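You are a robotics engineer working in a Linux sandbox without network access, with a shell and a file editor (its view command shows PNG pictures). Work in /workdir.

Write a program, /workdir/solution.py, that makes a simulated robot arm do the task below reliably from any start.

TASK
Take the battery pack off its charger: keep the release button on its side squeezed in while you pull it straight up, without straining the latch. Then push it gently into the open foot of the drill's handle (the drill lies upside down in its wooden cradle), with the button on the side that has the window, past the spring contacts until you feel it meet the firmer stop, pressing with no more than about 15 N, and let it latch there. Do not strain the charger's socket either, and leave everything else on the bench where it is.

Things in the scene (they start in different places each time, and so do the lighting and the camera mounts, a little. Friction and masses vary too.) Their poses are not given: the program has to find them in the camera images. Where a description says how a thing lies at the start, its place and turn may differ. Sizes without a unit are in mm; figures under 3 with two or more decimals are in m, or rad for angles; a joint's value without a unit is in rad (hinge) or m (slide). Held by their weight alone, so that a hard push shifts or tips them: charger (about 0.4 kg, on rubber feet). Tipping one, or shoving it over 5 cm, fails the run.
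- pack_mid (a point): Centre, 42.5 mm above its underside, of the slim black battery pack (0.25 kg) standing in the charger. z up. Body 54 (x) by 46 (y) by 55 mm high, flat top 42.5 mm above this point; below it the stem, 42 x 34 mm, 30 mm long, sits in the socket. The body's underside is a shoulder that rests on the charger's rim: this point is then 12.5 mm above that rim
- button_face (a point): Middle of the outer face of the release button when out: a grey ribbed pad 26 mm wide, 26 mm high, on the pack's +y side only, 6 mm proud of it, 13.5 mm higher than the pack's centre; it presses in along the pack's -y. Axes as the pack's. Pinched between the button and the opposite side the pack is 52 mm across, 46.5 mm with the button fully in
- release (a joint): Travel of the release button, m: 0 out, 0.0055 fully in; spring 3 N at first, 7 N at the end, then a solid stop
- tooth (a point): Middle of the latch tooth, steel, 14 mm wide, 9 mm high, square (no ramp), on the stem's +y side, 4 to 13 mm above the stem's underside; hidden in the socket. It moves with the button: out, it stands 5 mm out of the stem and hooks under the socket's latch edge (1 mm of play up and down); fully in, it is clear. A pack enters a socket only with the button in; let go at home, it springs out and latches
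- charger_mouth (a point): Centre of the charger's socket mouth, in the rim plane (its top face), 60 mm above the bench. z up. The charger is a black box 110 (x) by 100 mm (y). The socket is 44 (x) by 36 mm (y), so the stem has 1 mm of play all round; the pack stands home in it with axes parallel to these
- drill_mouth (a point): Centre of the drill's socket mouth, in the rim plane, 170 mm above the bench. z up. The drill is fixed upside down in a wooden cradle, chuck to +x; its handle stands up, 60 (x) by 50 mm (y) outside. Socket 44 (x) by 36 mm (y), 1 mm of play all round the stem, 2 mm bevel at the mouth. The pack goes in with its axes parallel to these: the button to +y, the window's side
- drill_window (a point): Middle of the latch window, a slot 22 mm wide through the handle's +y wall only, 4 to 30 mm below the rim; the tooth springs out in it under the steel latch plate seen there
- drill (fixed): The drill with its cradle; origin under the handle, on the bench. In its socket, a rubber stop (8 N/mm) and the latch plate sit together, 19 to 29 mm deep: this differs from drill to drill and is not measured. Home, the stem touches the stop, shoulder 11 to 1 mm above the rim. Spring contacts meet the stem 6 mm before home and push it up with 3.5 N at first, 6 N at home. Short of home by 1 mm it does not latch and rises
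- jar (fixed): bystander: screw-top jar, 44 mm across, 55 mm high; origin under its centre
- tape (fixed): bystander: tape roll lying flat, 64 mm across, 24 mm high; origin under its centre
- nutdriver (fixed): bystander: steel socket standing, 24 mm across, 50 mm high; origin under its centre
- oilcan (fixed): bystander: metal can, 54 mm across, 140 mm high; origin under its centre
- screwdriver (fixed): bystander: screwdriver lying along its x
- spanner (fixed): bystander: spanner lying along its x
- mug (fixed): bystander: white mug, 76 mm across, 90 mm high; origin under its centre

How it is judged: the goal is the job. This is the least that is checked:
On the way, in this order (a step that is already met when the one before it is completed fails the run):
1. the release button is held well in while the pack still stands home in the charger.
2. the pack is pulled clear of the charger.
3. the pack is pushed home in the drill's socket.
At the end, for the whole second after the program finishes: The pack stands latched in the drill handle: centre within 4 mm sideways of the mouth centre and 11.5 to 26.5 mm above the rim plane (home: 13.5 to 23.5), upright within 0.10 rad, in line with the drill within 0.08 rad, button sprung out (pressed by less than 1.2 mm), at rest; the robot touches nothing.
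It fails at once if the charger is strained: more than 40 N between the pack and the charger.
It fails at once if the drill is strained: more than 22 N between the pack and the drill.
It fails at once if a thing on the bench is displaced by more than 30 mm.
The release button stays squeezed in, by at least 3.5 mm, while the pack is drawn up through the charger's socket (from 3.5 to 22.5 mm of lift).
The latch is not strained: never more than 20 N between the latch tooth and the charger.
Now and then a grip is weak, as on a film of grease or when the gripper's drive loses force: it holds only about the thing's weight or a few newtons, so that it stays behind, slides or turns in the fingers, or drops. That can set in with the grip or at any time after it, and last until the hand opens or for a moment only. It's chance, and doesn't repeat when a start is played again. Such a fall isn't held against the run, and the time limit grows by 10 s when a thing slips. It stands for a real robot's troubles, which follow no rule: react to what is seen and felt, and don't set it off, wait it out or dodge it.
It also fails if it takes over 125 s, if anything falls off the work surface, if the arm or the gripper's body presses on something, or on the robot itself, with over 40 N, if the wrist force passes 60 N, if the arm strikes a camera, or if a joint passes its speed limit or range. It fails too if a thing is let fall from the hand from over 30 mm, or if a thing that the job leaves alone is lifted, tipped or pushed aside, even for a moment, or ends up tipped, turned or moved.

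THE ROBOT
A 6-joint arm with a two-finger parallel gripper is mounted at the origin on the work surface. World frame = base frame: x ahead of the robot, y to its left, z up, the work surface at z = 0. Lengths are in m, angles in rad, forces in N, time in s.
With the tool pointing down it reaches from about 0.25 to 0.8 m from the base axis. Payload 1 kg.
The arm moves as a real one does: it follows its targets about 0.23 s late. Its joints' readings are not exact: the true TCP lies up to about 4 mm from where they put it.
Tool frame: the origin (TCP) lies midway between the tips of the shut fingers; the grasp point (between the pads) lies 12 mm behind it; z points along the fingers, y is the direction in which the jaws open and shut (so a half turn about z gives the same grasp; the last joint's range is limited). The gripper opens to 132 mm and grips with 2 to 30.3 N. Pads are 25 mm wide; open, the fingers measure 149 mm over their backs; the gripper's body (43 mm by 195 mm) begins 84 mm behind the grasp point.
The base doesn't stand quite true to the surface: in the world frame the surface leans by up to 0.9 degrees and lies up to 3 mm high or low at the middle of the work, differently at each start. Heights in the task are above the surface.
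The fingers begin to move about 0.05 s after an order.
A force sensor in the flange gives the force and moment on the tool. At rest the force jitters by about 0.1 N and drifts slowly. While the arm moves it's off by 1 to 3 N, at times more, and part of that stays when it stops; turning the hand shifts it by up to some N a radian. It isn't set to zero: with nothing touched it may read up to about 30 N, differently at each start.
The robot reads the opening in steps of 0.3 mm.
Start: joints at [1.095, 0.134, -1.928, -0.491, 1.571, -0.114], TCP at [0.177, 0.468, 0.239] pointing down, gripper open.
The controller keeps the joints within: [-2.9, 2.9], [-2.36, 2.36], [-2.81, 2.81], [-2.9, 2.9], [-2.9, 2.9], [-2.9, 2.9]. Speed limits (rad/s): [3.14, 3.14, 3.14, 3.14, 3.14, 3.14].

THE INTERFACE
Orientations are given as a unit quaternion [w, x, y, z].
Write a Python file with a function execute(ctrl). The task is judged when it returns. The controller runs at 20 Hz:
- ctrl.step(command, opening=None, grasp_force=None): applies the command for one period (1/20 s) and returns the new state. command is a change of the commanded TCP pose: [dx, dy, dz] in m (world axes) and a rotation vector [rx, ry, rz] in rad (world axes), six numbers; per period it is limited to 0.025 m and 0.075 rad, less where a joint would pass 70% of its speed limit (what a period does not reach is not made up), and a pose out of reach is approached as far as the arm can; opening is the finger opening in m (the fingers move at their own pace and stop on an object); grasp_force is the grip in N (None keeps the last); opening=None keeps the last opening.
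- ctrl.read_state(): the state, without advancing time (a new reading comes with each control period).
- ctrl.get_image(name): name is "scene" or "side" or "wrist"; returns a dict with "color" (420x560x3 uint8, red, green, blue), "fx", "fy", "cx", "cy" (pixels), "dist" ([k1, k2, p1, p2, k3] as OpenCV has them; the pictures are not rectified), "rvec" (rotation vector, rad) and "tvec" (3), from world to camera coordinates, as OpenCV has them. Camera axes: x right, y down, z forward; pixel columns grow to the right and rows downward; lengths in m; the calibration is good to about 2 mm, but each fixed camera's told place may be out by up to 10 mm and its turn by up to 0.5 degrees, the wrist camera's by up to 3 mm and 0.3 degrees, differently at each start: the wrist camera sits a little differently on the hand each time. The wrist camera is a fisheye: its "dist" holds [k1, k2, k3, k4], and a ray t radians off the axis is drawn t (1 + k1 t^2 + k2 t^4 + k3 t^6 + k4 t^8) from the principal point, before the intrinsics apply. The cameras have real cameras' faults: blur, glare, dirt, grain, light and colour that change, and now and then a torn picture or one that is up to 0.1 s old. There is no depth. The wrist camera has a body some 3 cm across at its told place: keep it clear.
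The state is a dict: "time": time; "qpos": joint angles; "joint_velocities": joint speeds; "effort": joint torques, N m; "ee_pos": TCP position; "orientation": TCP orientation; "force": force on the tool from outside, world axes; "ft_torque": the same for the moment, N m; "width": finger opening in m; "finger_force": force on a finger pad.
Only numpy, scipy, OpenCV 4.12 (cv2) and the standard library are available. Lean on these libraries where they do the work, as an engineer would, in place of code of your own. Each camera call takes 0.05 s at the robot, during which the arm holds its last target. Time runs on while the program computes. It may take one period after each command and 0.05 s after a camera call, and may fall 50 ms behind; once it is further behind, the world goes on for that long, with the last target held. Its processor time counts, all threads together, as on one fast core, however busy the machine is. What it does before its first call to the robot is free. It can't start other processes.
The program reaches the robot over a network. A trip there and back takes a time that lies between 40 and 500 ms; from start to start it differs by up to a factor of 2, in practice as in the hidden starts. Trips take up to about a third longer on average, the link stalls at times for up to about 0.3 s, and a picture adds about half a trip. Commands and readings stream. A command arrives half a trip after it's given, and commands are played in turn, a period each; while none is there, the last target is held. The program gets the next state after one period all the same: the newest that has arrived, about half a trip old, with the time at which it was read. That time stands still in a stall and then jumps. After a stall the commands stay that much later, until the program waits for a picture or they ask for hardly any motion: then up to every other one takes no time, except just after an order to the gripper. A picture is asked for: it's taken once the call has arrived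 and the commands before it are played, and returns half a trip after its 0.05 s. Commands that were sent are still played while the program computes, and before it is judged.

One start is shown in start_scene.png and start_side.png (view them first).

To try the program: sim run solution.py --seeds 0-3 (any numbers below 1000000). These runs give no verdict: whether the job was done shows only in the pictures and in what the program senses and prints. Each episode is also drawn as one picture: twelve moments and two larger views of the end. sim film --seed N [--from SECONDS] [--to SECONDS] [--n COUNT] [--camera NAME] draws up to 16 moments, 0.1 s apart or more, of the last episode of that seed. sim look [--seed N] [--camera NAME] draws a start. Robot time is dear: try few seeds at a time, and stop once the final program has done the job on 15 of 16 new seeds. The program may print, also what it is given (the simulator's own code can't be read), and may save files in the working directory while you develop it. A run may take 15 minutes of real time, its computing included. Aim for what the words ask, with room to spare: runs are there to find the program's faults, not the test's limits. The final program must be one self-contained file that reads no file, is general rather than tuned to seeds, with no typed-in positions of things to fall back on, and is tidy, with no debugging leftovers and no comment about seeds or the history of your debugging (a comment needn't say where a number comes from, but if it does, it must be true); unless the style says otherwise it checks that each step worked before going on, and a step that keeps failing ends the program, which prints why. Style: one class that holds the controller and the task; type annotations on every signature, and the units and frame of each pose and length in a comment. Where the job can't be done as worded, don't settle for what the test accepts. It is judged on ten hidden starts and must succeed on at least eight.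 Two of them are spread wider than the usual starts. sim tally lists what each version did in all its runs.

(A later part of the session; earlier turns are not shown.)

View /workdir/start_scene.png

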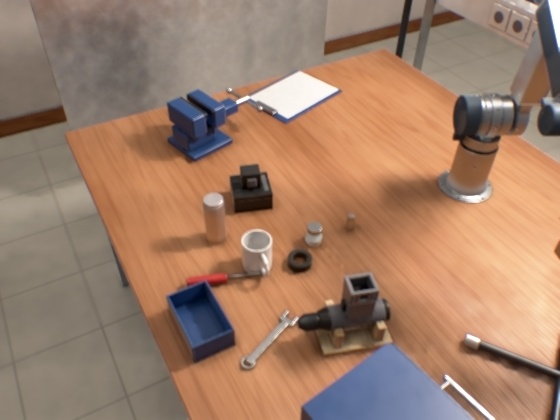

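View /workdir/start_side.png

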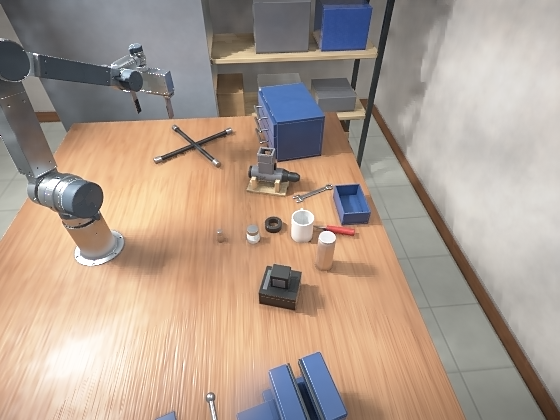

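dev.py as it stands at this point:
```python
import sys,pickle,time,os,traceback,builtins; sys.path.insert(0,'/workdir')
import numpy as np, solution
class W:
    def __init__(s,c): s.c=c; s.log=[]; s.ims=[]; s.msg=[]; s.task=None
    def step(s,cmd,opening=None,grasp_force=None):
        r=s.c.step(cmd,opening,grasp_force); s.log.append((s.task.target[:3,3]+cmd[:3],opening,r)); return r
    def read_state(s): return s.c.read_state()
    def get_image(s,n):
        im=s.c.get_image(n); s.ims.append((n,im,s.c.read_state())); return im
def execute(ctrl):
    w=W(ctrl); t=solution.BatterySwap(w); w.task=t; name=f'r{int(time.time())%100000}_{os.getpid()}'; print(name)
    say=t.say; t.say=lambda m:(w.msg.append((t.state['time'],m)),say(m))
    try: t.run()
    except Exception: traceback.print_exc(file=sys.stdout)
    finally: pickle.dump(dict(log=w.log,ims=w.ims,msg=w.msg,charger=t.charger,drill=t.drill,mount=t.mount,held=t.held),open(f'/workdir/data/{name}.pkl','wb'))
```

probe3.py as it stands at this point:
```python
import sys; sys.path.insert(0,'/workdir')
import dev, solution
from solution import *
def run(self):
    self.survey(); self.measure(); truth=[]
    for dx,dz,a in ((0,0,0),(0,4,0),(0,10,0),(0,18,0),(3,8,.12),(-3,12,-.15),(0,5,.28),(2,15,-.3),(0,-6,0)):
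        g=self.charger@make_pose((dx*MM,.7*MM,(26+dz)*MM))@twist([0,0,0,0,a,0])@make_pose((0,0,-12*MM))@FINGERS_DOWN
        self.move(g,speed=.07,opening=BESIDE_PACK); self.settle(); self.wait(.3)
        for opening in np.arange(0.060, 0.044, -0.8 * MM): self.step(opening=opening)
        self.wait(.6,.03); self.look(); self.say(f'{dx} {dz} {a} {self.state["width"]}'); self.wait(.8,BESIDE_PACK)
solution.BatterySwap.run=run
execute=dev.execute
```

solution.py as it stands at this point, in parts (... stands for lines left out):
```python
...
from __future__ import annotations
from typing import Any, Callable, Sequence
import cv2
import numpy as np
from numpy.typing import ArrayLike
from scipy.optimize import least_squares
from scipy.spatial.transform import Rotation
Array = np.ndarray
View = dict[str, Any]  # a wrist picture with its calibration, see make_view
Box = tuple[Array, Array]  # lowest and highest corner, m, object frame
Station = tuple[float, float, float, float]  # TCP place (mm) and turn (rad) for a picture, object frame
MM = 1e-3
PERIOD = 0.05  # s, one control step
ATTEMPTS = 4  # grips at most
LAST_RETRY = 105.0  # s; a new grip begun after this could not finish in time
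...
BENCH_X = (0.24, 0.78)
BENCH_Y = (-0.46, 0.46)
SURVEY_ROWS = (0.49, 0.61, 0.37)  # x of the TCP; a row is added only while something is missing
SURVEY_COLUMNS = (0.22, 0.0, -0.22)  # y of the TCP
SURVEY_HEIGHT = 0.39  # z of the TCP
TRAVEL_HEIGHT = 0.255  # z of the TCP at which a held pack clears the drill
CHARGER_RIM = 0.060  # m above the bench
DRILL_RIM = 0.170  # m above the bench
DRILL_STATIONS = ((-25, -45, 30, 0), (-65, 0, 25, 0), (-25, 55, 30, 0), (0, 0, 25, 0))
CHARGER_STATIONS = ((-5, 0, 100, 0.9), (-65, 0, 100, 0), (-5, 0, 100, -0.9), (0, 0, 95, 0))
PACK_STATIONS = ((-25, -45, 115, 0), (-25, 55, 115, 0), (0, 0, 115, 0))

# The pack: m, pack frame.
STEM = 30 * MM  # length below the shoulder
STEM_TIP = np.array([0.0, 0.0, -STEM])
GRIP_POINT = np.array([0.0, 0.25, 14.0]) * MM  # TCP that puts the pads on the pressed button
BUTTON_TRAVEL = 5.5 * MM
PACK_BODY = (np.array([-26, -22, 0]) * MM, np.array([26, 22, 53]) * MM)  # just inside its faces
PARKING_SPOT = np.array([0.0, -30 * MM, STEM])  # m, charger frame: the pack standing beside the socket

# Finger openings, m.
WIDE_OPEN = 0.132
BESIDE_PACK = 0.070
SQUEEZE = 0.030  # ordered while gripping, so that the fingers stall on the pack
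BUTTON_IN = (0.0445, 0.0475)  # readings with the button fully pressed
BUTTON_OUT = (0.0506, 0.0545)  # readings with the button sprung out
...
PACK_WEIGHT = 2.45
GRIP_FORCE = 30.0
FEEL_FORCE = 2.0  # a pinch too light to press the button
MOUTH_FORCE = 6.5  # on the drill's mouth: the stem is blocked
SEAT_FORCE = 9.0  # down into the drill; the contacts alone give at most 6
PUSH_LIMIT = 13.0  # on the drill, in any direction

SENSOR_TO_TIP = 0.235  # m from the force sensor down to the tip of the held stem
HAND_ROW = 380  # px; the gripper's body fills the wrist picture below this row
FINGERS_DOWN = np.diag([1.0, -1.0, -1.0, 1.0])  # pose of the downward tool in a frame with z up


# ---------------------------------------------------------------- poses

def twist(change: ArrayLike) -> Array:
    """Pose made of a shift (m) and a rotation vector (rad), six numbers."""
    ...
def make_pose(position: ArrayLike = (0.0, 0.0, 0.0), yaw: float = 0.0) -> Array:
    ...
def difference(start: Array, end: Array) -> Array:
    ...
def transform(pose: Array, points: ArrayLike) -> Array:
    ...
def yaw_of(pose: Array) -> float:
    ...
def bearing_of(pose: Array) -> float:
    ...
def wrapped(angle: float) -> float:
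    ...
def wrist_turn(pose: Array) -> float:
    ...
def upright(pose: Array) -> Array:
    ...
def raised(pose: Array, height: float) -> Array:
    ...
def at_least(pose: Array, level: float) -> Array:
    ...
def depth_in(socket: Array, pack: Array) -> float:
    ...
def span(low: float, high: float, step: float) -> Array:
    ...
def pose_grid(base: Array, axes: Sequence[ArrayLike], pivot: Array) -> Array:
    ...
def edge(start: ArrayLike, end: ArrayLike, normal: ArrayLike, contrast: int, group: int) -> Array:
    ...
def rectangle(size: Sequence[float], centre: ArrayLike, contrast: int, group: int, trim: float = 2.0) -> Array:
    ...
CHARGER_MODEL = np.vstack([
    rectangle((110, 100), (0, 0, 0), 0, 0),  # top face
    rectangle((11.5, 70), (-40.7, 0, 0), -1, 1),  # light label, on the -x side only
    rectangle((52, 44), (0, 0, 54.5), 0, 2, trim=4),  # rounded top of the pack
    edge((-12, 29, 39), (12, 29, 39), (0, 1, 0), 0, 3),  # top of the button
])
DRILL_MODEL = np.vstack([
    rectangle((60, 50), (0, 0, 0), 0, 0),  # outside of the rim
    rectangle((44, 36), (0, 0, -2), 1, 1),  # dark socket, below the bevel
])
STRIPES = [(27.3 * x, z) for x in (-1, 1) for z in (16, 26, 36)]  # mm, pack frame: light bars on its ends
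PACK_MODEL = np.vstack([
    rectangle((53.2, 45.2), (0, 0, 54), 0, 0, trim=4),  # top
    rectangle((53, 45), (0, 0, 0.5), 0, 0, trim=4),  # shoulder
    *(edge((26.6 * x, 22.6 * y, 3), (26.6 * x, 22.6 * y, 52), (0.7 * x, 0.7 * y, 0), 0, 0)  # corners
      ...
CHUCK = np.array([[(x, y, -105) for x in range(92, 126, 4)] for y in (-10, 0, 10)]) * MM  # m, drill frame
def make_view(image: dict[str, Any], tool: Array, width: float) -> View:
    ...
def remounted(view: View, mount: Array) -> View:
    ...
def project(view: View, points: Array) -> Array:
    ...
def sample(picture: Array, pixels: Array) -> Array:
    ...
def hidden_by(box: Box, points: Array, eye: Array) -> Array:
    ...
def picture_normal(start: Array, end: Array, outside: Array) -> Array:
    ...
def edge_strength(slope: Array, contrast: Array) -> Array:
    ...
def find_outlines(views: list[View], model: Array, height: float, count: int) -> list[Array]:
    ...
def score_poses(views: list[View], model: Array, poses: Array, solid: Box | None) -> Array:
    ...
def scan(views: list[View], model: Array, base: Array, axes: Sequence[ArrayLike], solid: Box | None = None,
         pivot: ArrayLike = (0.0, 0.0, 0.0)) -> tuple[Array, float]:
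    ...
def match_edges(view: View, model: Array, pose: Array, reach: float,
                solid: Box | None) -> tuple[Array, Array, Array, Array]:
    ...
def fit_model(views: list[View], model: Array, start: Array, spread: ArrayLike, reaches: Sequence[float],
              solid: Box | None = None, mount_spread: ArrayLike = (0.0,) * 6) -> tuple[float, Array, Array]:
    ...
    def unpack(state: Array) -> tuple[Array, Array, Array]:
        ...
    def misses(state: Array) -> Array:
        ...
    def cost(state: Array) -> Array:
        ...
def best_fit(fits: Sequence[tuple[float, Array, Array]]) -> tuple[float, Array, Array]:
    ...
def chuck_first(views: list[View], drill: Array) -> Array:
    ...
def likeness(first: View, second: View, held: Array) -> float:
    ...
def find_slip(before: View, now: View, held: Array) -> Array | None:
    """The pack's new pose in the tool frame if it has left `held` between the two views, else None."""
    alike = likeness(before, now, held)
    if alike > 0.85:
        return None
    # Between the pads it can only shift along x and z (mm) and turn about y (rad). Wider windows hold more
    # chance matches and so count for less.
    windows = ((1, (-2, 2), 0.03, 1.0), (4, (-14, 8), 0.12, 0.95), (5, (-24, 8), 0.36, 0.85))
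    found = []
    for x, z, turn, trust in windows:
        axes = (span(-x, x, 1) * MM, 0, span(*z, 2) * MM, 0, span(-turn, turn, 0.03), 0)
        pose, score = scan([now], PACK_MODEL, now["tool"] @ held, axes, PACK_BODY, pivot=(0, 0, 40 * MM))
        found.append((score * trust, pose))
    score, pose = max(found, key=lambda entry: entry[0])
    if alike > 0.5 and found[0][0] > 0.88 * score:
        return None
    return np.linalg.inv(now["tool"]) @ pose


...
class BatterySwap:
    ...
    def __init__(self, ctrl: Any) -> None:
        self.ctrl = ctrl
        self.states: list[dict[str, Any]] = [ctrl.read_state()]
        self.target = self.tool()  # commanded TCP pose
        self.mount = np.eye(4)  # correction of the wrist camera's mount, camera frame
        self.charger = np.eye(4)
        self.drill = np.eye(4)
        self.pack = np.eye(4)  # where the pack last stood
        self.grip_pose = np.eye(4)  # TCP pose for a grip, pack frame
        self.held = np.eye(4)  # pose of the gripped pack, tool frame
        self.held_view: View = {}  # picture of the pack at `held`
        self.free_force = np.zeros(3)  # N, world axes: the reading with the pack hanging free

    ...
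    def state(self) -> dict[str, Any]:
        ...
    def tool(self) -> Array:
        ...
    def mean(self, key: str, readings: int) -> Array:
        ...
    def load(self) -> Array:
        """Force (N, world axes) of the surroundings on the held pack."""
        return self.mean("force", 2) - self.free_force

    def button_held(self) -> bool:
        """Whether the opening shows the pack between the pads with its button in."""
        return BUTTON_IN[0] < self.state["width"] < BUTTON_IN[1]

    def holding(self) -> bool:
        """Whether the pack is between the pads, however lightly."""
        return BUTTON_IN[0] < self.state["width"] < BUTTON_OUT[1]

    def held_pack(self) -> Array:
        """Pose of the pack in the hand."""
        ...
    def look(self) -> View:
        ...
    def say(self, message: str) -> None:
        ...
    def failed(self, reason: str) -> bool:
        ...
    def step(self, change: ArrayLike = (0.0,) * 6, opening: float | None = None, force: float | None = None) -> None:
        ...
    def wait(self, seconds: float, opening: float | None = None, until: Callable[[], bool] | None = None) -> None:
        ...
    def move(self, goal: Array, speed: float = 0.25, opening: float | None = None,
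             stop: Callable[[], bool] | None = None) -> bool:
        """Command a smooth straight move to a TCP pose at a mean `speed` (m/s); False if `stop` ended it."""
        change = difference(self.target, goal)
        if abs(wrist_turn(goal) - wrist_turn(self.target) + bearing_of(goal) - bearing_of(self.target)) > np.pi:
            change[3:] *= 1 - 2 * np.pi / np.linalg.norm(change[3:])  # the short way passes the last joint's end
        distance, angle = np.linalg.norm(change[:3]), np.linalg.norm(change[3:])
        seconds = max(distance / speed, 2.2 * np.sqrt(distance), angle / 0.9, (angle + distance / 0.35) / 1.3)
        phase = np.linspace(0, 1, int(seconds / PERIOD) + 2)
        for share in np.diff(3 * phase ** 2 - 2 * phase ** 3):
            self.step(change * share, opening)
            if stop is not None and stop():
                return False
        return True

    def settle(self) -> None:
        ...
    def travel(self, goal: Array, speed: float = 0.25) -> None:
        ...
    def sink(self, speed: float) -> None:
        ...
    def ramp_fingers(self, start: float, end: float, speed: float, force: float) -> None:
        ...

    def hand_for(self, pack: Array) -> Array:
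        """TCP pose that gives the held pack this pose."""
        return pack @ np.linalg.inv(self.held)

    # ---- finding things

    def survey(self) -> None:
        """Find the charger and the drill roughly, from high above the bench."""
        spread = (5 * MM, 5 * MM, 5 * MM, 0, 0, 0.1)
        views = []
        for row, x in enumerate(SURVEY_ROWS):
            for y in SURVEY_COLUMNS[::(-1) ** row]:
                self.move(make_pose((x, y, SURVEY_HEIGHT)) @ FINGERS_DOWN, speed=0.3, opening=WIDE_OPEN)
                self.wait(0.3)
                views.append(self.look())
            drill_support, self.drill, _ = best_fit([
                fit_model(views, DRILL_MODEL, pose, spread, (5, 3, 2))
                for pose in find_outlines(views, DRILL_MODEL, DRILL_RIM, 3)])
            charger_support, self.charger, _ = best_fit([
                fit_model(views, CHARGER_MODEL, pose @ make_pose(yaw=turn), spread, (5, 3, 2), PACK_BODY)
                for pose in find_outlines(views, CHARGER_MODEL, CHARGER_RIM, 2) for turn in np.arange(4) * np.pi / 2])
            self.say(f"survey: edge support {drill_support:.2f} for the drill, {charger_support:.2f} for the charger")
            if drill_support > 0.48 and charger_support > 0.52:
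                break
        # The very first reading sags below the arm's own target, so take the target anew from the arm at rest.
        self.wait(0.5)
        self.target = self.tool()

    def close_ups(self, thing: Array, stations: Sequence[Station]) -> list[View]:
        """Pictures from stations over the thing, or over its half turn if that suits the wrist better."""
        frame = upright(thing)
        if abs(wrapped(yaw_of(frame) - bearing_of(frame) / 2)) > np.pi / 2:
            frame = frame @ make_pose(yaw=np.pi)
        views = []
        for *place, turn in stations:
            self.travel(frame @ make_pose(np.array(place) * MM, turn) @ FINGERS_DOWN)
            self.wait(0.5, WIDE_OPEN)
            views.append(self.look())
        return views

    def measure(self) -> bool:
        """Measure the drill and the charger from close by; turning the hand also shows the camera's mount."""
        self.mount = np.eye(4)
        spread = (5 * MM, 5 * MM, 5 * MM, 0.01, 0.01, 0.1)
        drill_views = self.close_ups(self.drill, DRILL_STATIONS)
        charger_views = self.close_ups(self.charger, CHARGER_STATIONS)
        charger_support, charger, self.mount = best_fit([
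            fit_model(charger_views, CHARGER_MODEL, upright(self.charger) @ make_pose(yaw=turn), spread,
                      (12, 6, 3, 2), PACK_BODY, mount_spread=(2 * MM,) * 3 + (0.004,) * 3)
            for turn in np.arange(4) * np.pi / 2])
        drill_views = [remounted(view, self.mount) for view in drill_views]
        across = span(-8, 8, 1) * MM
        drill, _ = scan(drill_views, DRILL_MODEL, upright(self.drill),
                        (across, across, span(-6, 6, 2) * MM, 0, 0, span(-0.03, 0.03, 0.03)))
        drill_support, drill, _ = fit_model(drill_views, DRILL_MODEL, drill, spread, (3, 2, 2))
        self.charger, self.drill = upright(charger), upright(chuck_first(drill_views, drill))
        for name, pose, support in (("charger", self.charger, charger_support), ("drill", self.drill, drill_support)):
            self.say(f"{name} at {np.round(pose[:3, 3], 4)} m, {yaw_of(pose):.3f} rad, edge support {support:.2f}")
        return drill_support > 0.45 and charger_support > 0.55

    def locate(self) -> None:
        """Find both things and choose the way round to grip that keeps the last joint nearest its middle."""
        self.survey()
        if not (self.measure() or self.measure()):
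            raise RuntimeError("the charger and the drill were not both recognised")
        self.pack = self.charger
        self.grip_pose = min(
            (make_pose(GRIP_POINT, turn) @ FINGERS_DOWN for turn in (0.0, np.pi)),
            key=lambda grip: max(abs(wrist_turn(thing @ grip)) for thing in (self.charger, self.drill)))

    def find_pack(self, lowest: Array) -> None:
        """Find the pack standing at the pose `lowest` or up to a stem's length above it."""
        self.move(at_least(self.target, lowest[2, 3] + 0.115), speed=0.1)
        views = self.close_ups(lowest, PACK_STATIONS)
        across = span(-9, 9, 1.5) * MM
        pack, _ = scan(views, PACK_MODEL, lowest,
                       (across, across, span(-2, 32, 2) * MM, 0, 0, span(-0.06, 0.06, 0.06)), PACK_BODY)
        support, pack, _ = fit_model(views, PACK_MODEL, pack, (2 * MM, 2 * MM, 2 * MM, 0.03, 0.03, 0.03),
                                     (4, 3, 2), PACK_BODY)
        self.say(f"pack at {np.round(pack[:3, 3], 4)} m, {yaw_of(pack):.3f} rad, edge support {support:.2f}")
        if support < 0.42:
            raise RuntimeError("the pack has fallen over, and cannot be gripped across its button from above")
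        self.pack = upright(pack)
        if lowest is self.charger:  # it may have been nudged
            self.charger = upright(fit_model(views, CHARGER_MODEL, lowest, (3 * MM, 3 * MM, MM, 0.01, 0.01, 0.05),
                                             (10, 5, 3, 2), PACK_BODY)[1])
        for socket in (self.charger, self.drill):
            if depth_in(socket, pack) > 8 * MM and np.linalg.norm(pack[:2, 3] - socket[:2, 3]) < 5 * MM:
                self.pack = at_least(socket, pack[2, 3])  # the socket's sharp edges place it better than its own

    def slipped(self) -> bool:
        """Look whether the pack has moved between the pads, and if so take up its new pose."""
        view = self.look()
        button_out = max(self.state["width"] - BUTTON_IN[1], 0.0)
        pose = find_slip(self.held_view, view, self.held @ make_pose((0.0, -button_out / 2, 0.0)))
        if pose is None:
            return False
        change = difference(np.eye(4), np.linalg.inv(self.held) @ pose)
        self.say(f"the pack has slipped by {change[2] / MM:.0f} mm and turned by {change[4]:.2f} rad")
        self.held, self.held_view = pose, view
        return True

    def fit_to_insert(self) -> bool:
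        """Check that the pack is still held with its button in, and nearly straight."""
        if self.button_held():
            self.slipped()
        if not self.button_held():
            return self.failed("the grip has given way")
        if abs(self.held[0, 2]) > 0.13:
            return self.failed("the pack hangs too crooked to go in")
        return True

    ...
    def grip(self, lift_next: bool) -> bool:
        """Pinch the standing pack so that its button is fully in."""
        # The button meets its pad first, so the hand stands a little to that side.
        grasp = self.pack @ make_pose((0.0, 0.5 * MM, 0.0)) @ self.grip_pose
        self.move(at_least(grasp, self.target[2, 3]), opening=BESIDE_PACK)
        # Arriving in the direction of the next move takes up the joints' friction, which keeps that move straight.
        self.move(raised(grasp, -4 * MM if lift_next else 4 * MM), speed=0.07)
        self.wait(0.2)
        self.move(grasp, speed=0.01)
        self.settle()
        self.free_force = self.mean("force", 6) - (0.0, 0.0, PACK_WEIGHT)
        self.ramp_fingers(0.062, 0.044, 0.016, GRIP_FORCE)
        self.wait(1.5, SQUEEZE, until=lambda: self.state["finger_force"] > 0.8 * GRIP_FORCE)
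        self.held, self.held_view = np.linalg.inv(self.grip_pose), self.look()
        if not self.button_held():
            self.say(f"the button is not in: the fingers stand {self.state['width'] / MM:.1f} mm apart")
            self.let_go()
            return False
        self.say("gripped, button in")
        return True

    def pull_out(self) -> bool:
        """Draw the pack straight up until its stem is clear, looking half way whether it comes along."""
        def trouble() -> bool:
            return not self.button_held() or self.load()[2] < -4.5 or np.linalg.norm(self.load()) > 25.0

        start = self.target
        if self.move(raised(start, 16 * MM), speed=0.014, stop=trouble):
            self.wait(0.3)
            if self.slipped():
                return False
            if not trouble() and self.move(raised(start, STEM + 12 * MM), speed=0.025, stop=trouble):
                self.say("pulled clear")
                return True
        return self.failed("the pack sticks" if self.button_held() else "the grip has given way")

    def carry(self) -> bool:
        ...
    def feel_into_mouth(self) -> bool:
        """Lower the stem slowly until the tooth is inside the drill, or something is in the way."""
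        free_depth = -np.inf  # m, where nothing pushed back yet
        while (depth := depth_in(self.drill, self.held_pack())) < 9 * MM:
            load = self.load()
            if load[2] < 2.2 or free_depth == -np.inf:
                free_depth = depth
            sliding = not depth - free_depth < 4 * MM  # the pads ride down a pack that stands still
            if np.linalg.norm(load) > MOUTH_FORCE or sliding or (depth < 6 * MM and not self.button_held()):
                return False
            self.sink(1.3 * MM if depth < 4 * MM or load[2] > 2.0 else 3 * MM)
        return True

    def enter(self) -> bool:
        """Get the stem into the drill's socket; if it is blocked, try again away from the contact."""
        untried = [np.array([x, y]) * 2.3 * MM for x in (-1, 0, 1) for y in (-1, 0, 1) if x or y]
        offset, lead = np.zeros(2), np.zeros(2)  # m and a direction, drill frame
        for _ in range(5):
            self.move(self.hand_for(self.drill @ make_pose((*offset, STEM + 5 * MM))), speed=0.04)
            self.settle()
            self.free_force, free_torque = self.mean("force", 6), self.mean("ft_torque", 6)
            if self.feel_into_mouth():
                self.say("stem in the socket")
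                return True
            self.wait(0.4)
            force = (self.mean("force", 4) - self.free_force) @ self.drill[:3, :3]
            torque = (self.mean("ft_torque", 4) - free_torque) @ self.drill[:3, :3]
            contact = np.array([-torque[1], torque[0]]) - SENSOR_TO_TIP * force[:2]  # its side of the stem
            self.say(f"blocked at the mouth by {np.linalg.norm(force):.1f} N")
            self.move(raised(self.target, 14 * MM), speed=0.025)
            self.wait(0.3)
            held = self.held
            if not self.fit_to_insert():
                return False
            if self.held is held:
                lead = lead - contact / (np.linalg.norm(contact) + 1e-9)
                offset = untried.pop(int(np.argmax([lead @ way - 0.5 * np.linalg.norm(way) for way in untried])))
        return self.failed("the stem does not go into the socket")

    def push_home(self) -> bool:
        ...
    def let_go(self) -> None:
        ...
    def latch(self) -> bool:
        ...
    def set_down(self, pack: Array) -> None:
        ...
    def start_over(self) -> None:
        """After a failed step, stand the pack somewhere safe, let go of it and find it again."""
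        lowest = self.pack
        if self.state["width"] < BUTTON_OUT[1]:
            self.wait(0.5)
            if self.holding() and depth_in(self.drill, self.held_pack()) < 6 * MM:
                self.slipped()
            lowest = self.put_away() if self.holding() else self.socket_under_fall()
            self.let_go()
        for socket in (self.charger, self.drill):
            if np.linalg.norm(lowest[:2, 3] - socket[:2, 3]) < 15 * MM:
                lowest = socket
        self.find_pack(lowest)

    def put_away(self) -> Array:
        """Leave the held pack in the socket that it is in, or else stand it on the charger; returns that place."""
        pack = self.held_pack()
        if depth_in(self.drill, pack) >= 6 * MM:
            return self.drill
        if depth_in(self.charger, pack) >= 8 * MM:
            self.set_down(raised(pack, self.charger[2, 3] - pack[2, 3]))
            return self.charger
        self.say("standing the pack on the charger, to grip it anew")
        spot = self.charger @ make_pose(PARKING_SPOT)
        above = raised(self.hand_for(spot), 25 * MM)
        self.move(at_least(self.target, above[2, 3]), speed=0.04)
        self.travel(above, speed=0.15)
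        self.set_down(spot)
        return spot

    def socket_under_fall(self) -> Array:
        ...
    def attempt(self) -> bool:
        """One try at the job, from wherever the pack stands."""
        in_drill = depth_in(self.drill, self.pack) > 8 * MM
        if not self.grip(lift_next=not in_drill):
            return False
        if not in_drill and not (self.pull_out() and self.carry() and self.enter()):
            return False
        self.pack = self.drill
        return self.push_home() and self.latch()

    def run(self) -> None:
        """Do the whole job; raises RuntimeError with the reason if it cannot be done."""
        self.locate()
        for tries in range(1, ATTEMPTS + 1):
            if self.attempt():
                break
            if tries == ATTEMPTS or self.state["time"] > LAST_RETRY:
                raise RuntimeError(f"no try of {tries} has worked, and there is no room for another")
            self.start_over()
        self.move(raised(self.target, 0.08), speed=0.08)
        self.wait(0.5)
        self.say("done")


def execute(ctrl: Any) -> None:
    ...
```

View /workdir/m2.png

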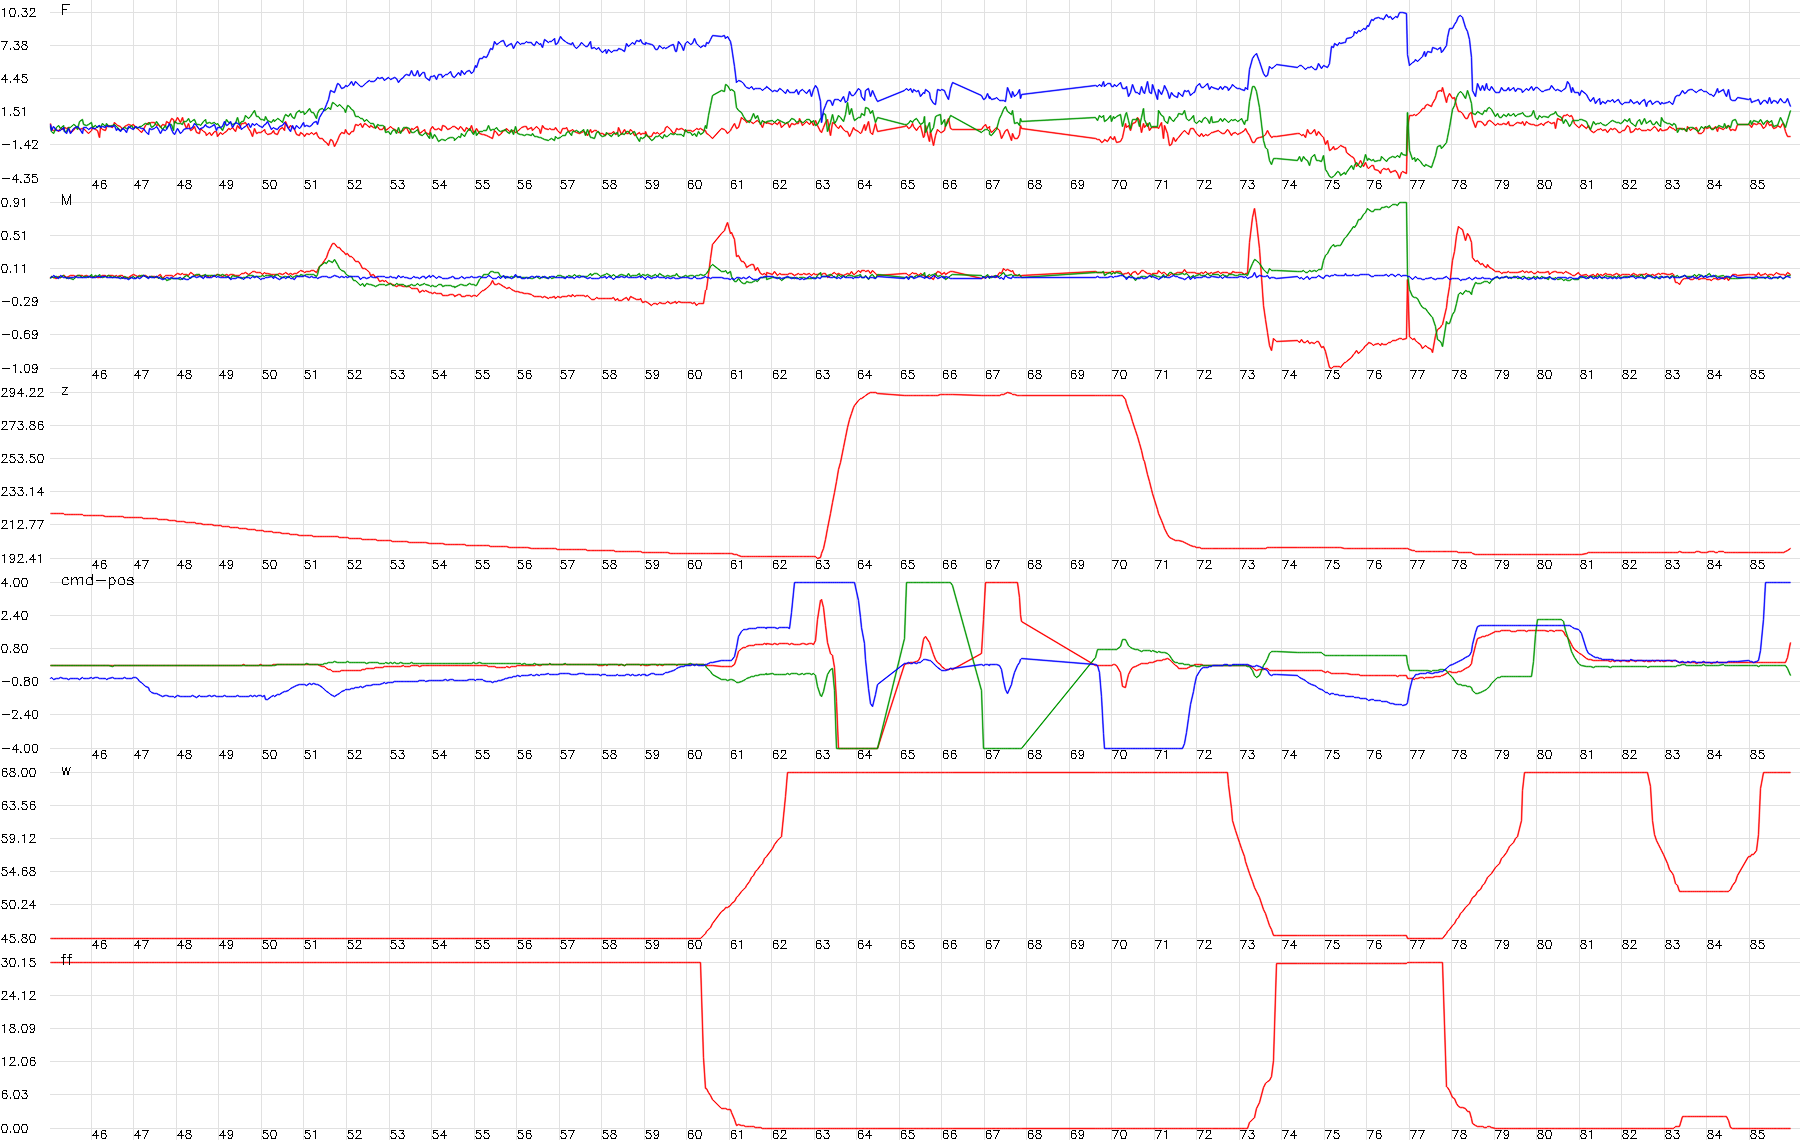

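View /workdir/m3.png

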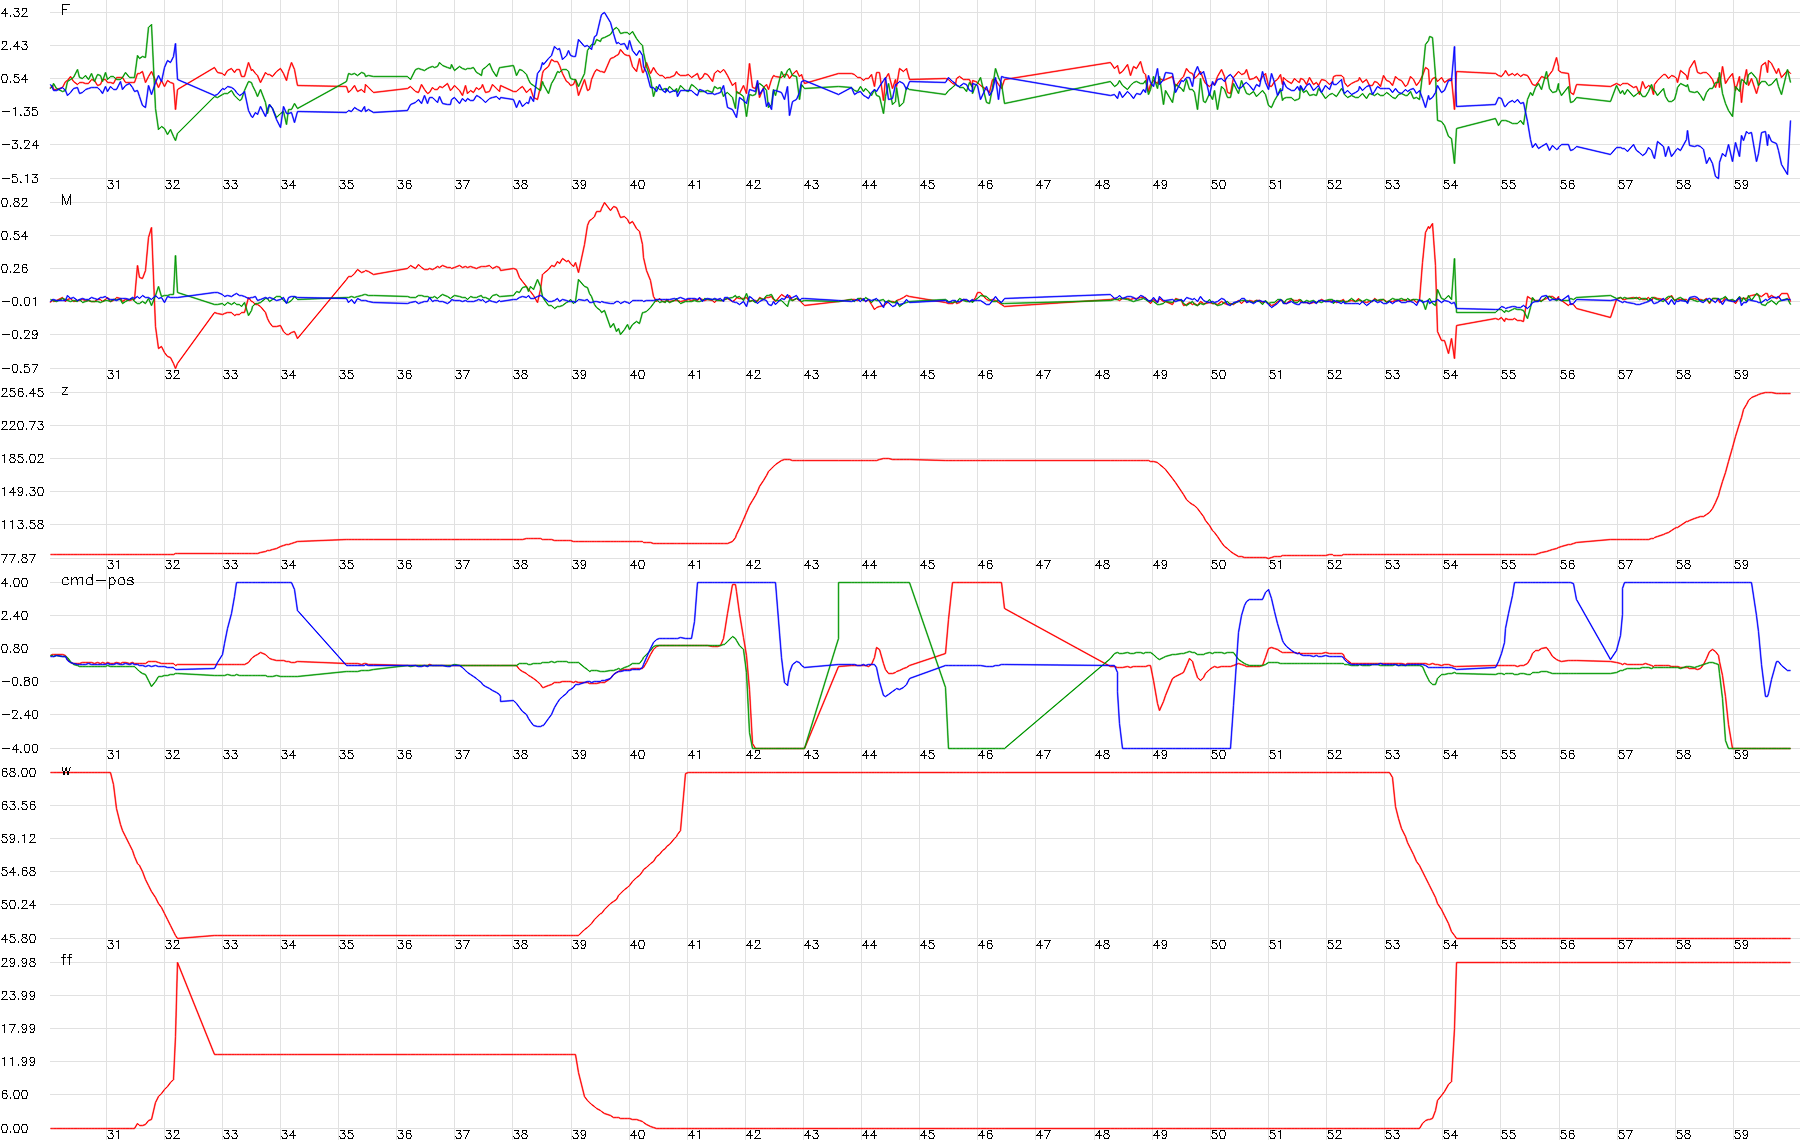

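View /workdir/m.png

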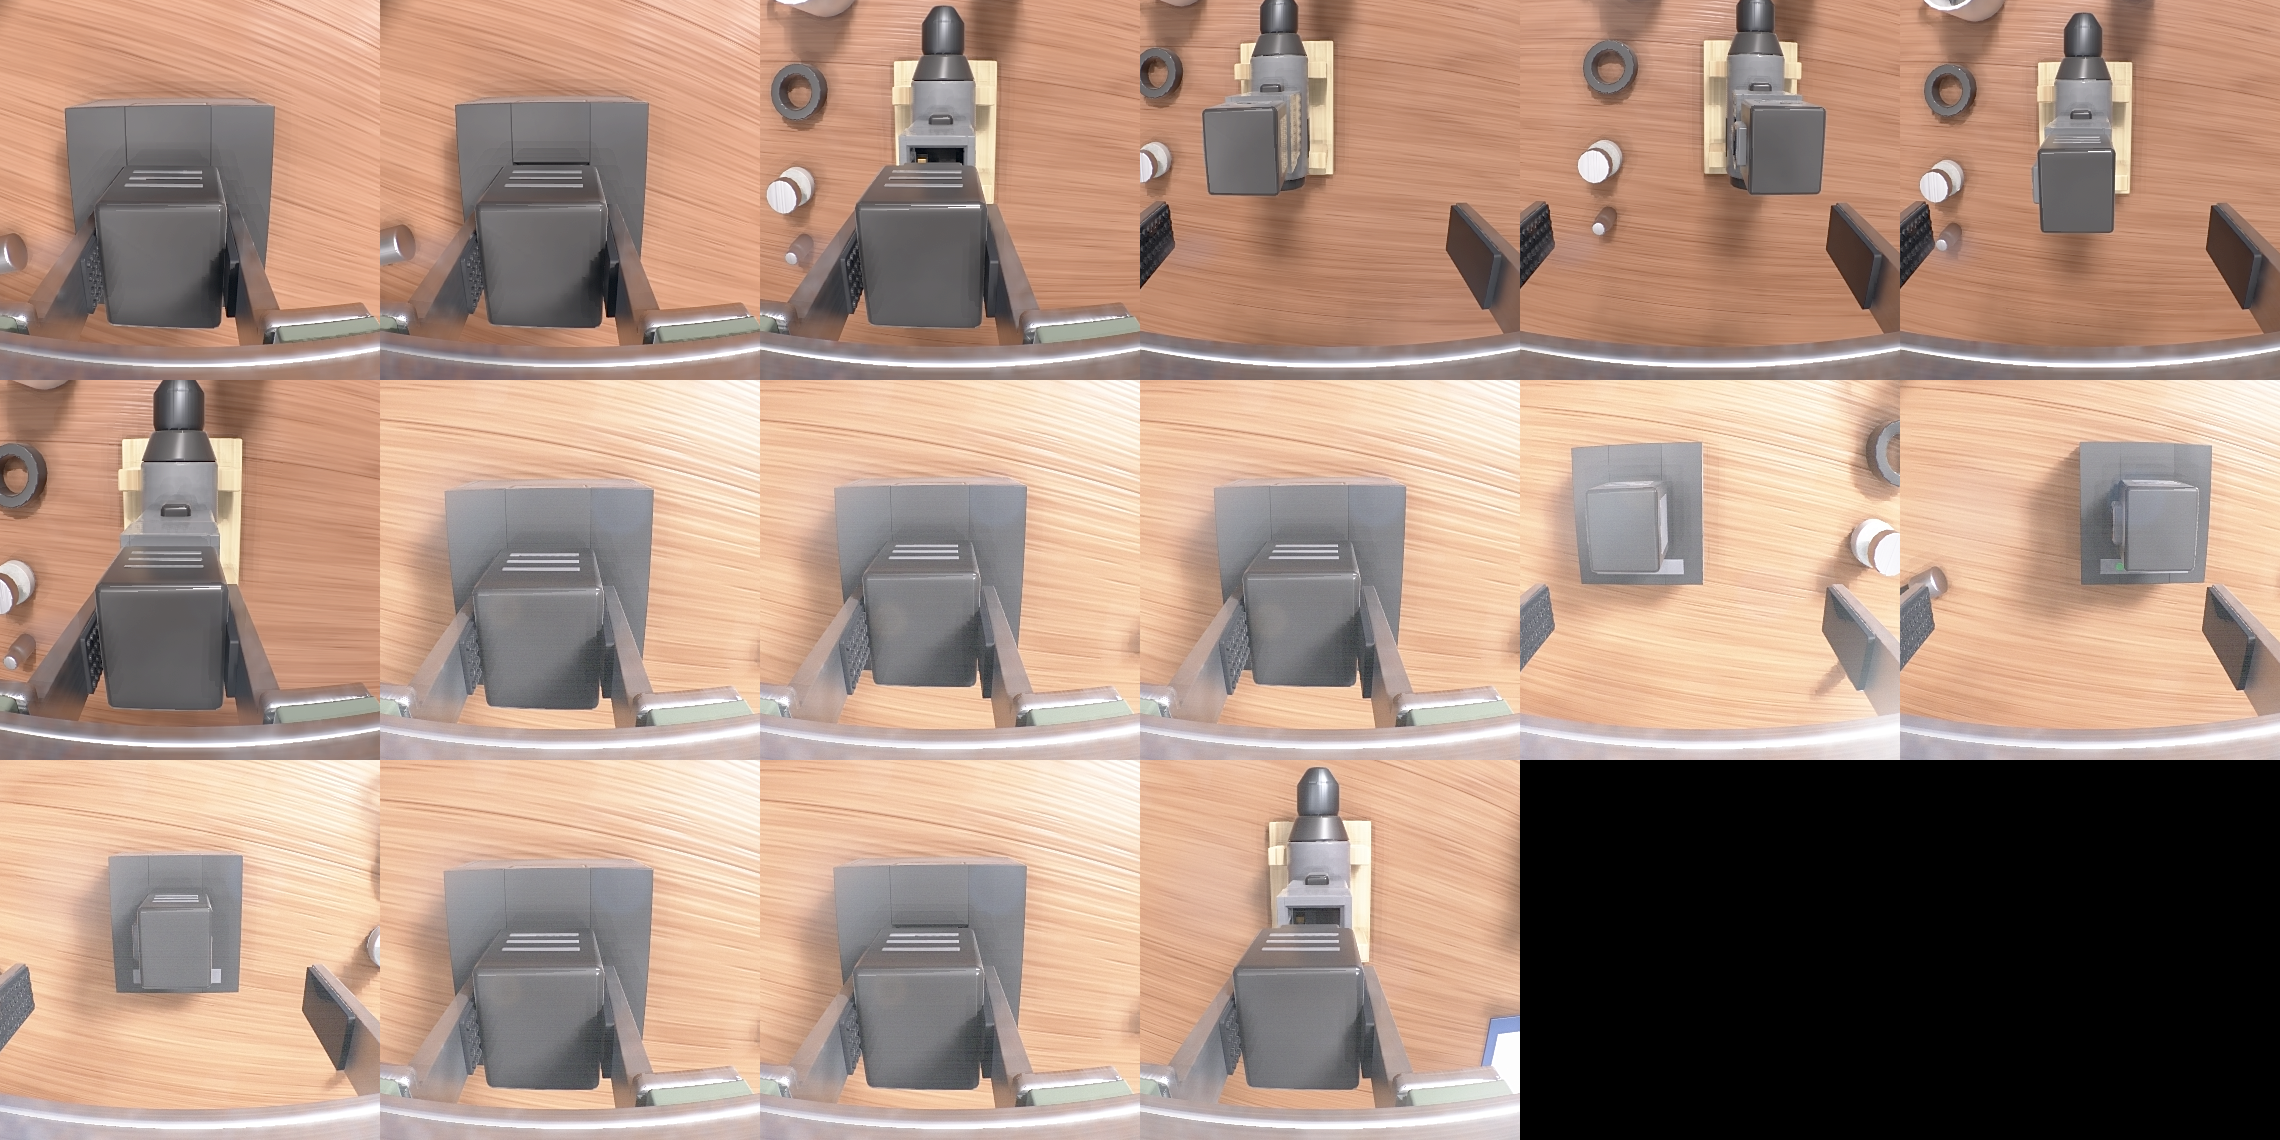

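```bash
cd /workdir; python3 - <<'E'
s=open('solution.py').read()
def rep(a,b):
    global s
    assert s.count(a)==1,a
    s=s.replace(a,b)
a=s.index('    def survey(self)'); b=s.index('    def close_ups')
s=s[:a]+'''    def survey(self, x: float, views: list[View]) -> bool:
        """Add a row of high views at world `x` (m) and find both things roughly; says whether both are clear."""
        for y in sorted(SURVEY_COLUMNS, reverse=bool(self.target[1, 3] > 0)):
            self.move(at_least(self.target, min(TRAVEL_HEIGHT, self.states[0]["ee_pos"][2])))
            self.move(make_pose((x, y, SURVEY_HEIGHT)) @ FINGERS_DOWN, speed=0.3, opening=WIDE_OPEN)
            self.wait(0.3)
            views.append(self.look())
        spread = (5 * MM, 5 * MM, 5 * MM, 0, 0, 0.1)
        drill_support, self.drill, _ = best_fit([
            fit_model(views, DRILL_MODEL, pose, spread, (5, 3, 2))
            for pose in find_outlines(views, DRILL_MODEL, DRILL_RIM, 3)])
        charger_support, self.charger, _ = best_fit([
            fit_model(views, CHARGER_MODEL, pose @ make_pose(yaw=turn), spread, (5, 3, 2), PACK_BODY)
            for pose in find_outlines(views, CHARGER_MODEL, CHARGER_RIM, 2) for turn in QUARTER_TURNS])
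        self.say(f"survey: edge support {drill_support:.2f} for the drill, {charger_support:.2f} for the charger")
        # The very first reading sags below the arm's own target, so take the target anew from the arm at rest.
        self.wait(0.5)
        self.target = self.tool()
        return drill_support > 0.45 and charger_support > 0.5

'''.replace('''            self.move(at_least(self.target, min(TRAVEL_HEIGHT, self.states[0]["ee_pos"][2])))
''','')+s[b:]
rep("for turn in np.arange(4) * np.pi / 2])","for turn in QUARTER_TURNS])")
rep("FINGERS_DOWN = np","QUARTER_TURNS = np.arange(4) * np.pi / 2  # rad\nFINGERS_DOWN = np")
rep('''        self.survey()
        if not (self.measure() or self.measure()):
            raise RuntimeError("the charger and the drill were not both recognised")
''','''        views: list[View] = []
        for x in SURVEY_ROWS:
            if self.survey(x, views) or x == SURVEY_ROWS[-1]:
                if self.measure():
                    break
                self.move(at_least(self.target, TRAVEL_HEIGHT))
        else:
            raise RuntimeError("the charger and the drill were not both recognised")
''')
rep('''        self.mount = np.eye(4)
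        spread''','''        spread''')
rep('''        charger_support, charger, self.mount = best_fit''','''        charger_support, charger, mount = best_fit''')
rep("[remounted(view, self.mount) for view in drill_views]","[remounted(view, mount) for view in drill_views]")
rep('''        self.charger, self.drill = upright(charger), upright(chuck_first(drill_views, drill))
''','''        if drill_support < 0.45 or charger_support < 0.55:
            return self.failed(f"close-ups unclear: edge support {drill_support:.2f} and {charger_support:.2f}")
        self.charger, self.drill, self.mount = upright(charger), upright(chuck_first(drill_views, drill)), mount
''')
rep("        return drill_support > 0.45 and charger_support > 0.55\n","        return True\n")
rep('''            views.append(self.look())
        return views
''','''            views.append(self.look())
            if np.linalg.norm(difference(self.tool(), self.target)[:3]) > 6 * MM:  # the station is out of reach
                self.settle()
                self.target = self.tool()
        return views
''')
rep('''    def holding(self)''','''    def grip_firm(self) -> bool:
        """Whether the button is in and the fingers press with about the force ordered."""
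        return self.button_held() and self.state["finger_force"] > 0.8 * GRIP_FORCE

    def holding(self)''')
rep('''until=lambda: self.state["finger_force"] > 0.8 * GRIP_FORCE)''','until=self.grip_firm)')
rep('''        if not self.button_held():
            self.say(f"the button is not in: the fingers stand {self.state['width'] / MM:.1f} mm apart")
''','''        if not self.grip_firm():
            self.say(f"poor grip: {self.state['width'] / MM:.1f} mm wide, {self.state['finger_force']:.0f} N")
''')
rep("return not self.button_held() or self.load()[2] < -4.5 or","return not self.grip_firm() or self.load()[2] < -4.5 or")
rep('"the pack sticks" if self.button_held() else','"the pack sticks" if self.grip_firm() else')
rep("(5, (-24, 8), 0.36, 0.85)","(5, (-30, 8), 0.36, 0.85)")
rep('''            self.move(raised(self.target, 14 * MM), speed=0.025)
            self.wait(0.3)
            held = self.held
            if not self.fit_to_insert():
                return False
            if self.held is held:
''','''            moved = self.holding() and self.slipped()
            if depth_in(self.drill, self.held_pack()) >= INSIDE or not self.holding():
                return self.failed("the pack needs a new grip")
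            self.move(raised(self.target, 14 * MM), speed=0.025)
            self.wait(0.3)
            if not self.fit_to_insert():
                return False
            if not moved:
''')
rep("BUTTON_TRAVEL = 5.5 * MM\n","BUTTON_TRAVEL = 5.5 * MM\nINSIDE = 7 * MM  # depth in a socket from which the pack stays there without the hand\n")
rep("(depth < 6 * MM and not","(depth < INSIDE and not")
rep("depth_in(self.drill, self.held_pack()) < 6 * MM:","depth_in(self.drill, self.held_pack()) < INSIDE:")
rep("depth_in(self.drill, pack) >= 6 * MM","depth_in(self.drill, pack) >= INSIDE")
rep("depth_in(self.charger, pack) >= 8 * MM","depth_in(self.charger, pack) >= INSIDE")
rep("depth_in(socket, pack) > 8 * MM","depth_in(socket, pack) >= INSIDE")
rep("depth_in(self.drill, self.pack) > 8 * MM","depth_in(self.drill, self.pack) >= INSIDE")
rep('''                raise RuntimeError(f"no try of {tries} has worked, and there is no room for another")
''','''                if self.holding():
                    self.put_away()
                    self.let_go()
                raise RuntimeError(f"none of {tries} tries has worked, and there is no room for another")
''')
open('solution.py','w').write(s)
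E
cat > inj.py <<'E'
import sys; sys.path.insert(0,'/workdir')
import dev, solution
from solution import *
B=solution.BatterySwap
def once(name,before):
    orig=getattr(B,name); st={'n':0}
    def f(self,*a,**k):
        st['n']+=1
        if st['n']==1: before(self)
        return orig(self,*a,**k)
    setattr(B,name,f)
def weak(force,steps,delay=0,opening=None):
    def arm(self):
        c=self.ctrl; orig=c.step; st={'n':-delay}
        def step(cmd,o=None,f=None):
            st['n']+=1
            if o is not None and o>.055: st['n']=10**6
            if 0<st['n']<=steps: return orig(cmd,opening or o,force)
            if st['n']==steps+1: return orig(cmd,SQUEEZE,30.)
            return orig(cmd,o,f)
        c.step=step
    return arm
def shift(x,y):
    def f(self): self.drill=self.drill@make_pose((x*MM,y*MM,0))
    return f
def short():
    orig=B.push_home; st={'n':0}
    def f(self):
        st['n']+=1
        if st['n']>1: return orig(self)
        while self.load()[2]<3.2: self.sink(2*MM)
        self.wait(.6); self.say('released short'); return True
    B.push_home=f
E
w(){ printf "import sys; sys.path.insert(0,'/workdir')\nfrom inj import *\n$2\nexecute=dev.execute\n" > $1.py; }
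w iA "once('carry',shift(0,4))\nshort()"
w iB "once('carry',weak(3.,10**5,30))"
w iC "once('carry',weak(30.,2,40,.0535))\nonce('enter',shift(-2.2,0))"
w iD "once('feel_into_mouth',weak(30.,2,60,.056))\nSURVEY=solution.SURVEY_ROWS=(0.61,0.49,0.37)"
(sim run iA.py --seeds 43 >a.txt & sim run iB.py --seeds 44 >b.txt & sim run iC.py --seeds 45 >c.txt & sim run iD.py --seeds 46 > d.txt; wait); cat a.txt b.txt c.txt d.txt
```

```text
seed 43: stopped at 125.01 s: out of time (125.01 s, 5.42 s of it while the program computed)
  peaks (forces smoothed over 0.04 s; joint_speed as a share of its limit): {'wrist_N': 9.87, 'joint_speed': 0.38}
  printed:
    r19583_7156
       6.8 s  survey: edge support 0.74 for the drill, 0.71 for the charger
      26.8 s  charger at [0.486  0.0641 0.065 ] m, 0.342 rad, edge support 0.78
      26.8 s  drill at [ 0.5112 -0.202   0.1763] m, -0.236 rad, edge support 0.77
      34.0 s  gripped, button in
      37.3 s  pulled clear
      48.5 s  blocked at the mouth by 9.9 N
      60.1 s  blocked at the mouth by 9.0 N
      70.0 s  blocked at the mouth by 9.0 N
      80.9 s  blocked at the mouth by 10.8 N
      91.9 s  blocked at the mouth by 10.0 N
      94.5 s  the stem does not go into the socket
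      96.1 s  standing the pack on the charger, to grip it anew
     113.9 s  pack at [0.4938 0.0335 0.0929] m, 0.346 rad, edge support 0.52
     121.5 s  gripped, button in
     124.7 s  pulled clear
seed 43 drawn, picture: /workdir/pics/film_28_43.png
1 run
seed 44: ran (99.57 s, 2.9 s of it while the program computed)
  peaks (forces smoothed over 0.04 s; joint_speed as a share of its limit): {'wrist_N': 9.75, 'joint_speed': 0.4}
  printed:
    r19583_7160
       6.5 s  survey: edge support 0.63 for the drill, 0.68 for the charger
      25.3 s  charger at [0.537  0.1311 0.0599] m, 0.478 rad, edge support 0.85
      25.3 s  drill at [ 0.4697 -0.2127  0.1742] m, -0.157 rad, edge support 0.74
      32.4 s  gripped, button in
      35.5 s  pulled clear
      37.8 s  the grip has given way
      39.0 s  standing the pack on the charger, to grip it anew
      54.2 s  pack at [0.5519 0.1029 0.0895] m, 0.476 rad, edge support 0.64
      61.5 s  gripped, button in
      64.6 s  pulled clear
      79.7 s  stem in the socket
      88.7 s  at the stop, 24.9 mm deep, pressing with 11.6 N
      96.4 s  latched: the pack is 52.0 mm across its button
      97.9 s  done
seed 44 drawn, picture: /workdir/pics/film_29_44.png
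1 run
seed 45: stopped at 125.01 s: out of time (125.01 s, 4.79 s of it while the program computed)
  peaks (forces smoothed over 0.04 s; joint_speed as a share of its limit): {'wrist_N': 11.14, 'joint_speed': 0.38}
  printed:
    r19583_7161
       6.3 s  survey: edge support 0.62 for the drill, 0.66 for the charger
      24.6 s  charger at [0.6427 0.262  0.0645] m, 0.315 rad, edge support 0.81
      24.6 s  drill at [ 0.5991 -0.2234  0.1741] m, 0.097 rad, edge support 0.71
      31.5 s  gripped, button in
      34.5 s  pulled clear
      38.0 s  the pack has slipped by -30 mm and turned by 0.25 rad
      38.0 s  the pack hangs too crooked to go in
      39.1 s  the pack has slipped by -15 mm and turned by -0.00 rad
      39.1 s  standing the pack on the charger, to grip it anew
      58.0 s  pack at [0.6602 0.2339 0.0919] m, 0.295 rad, edge support 0.43
      65.1 s  gripped, button in
      68.1 s  pulled clear
      85.1 s  blocked at the mouth by 6.5 N
      85.6 s  the pack needs a new grip
      94.4 s  pack at [ 0.5974 -0.2247  0.1929] m, 0.103 rad, edge support 0.56
     100.3 s  gripped, button in
     124.2 s  at the stop, 30.9 mm deep, pressing with 13.7 N
seed 45 drawn, picture: /workdir/pics/film_31_45.png
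1 run
seed 46: ran (109.92 s, 2.2 s of it while the program computed)
  peaks (forces smoothed over 0.04 s; joint_speed as a share of its limit): {'wrist_N': 16.05, 'joint_speed': 0.38}
  printed:
    r19583_7165
       7.1 s  survey: edge support 0.67 for the drill, 0.62 for the charger
      27.7 s  charger at [0.5582 0.1072 0.0613] m, 0.125 rad, edge support 0.85
      27.7 s  drill at [ 0.4818 -0.3373  0.1756] m, 0.278 rad, edge support 0.75
      35.0 s  gripped, button in
      38.2 s  pulled clear
      49.0 s  blocked at the mouth by 1.4 N
      49.6 s  the pack has slipped by -7 mm and turned by -0.02 rad
      51.5 s  the pack has slipped by -1 mm and turned by 0.03 rad
      62.7 s  blocked at the mouth by 12.9 N
      76.3 s  blocked at the mouth by 14.4 N
      90.3 s  stem in the socket
      99.5 s  at the stop, 24.9 mm deep, pressing with 10.6 N
     106.7 s  latched: the pack is 52.0 mm across its button
     108.2 s  done
seed 46 drawn, picture: /workdir/pics/film_30_46.png
1 run
```

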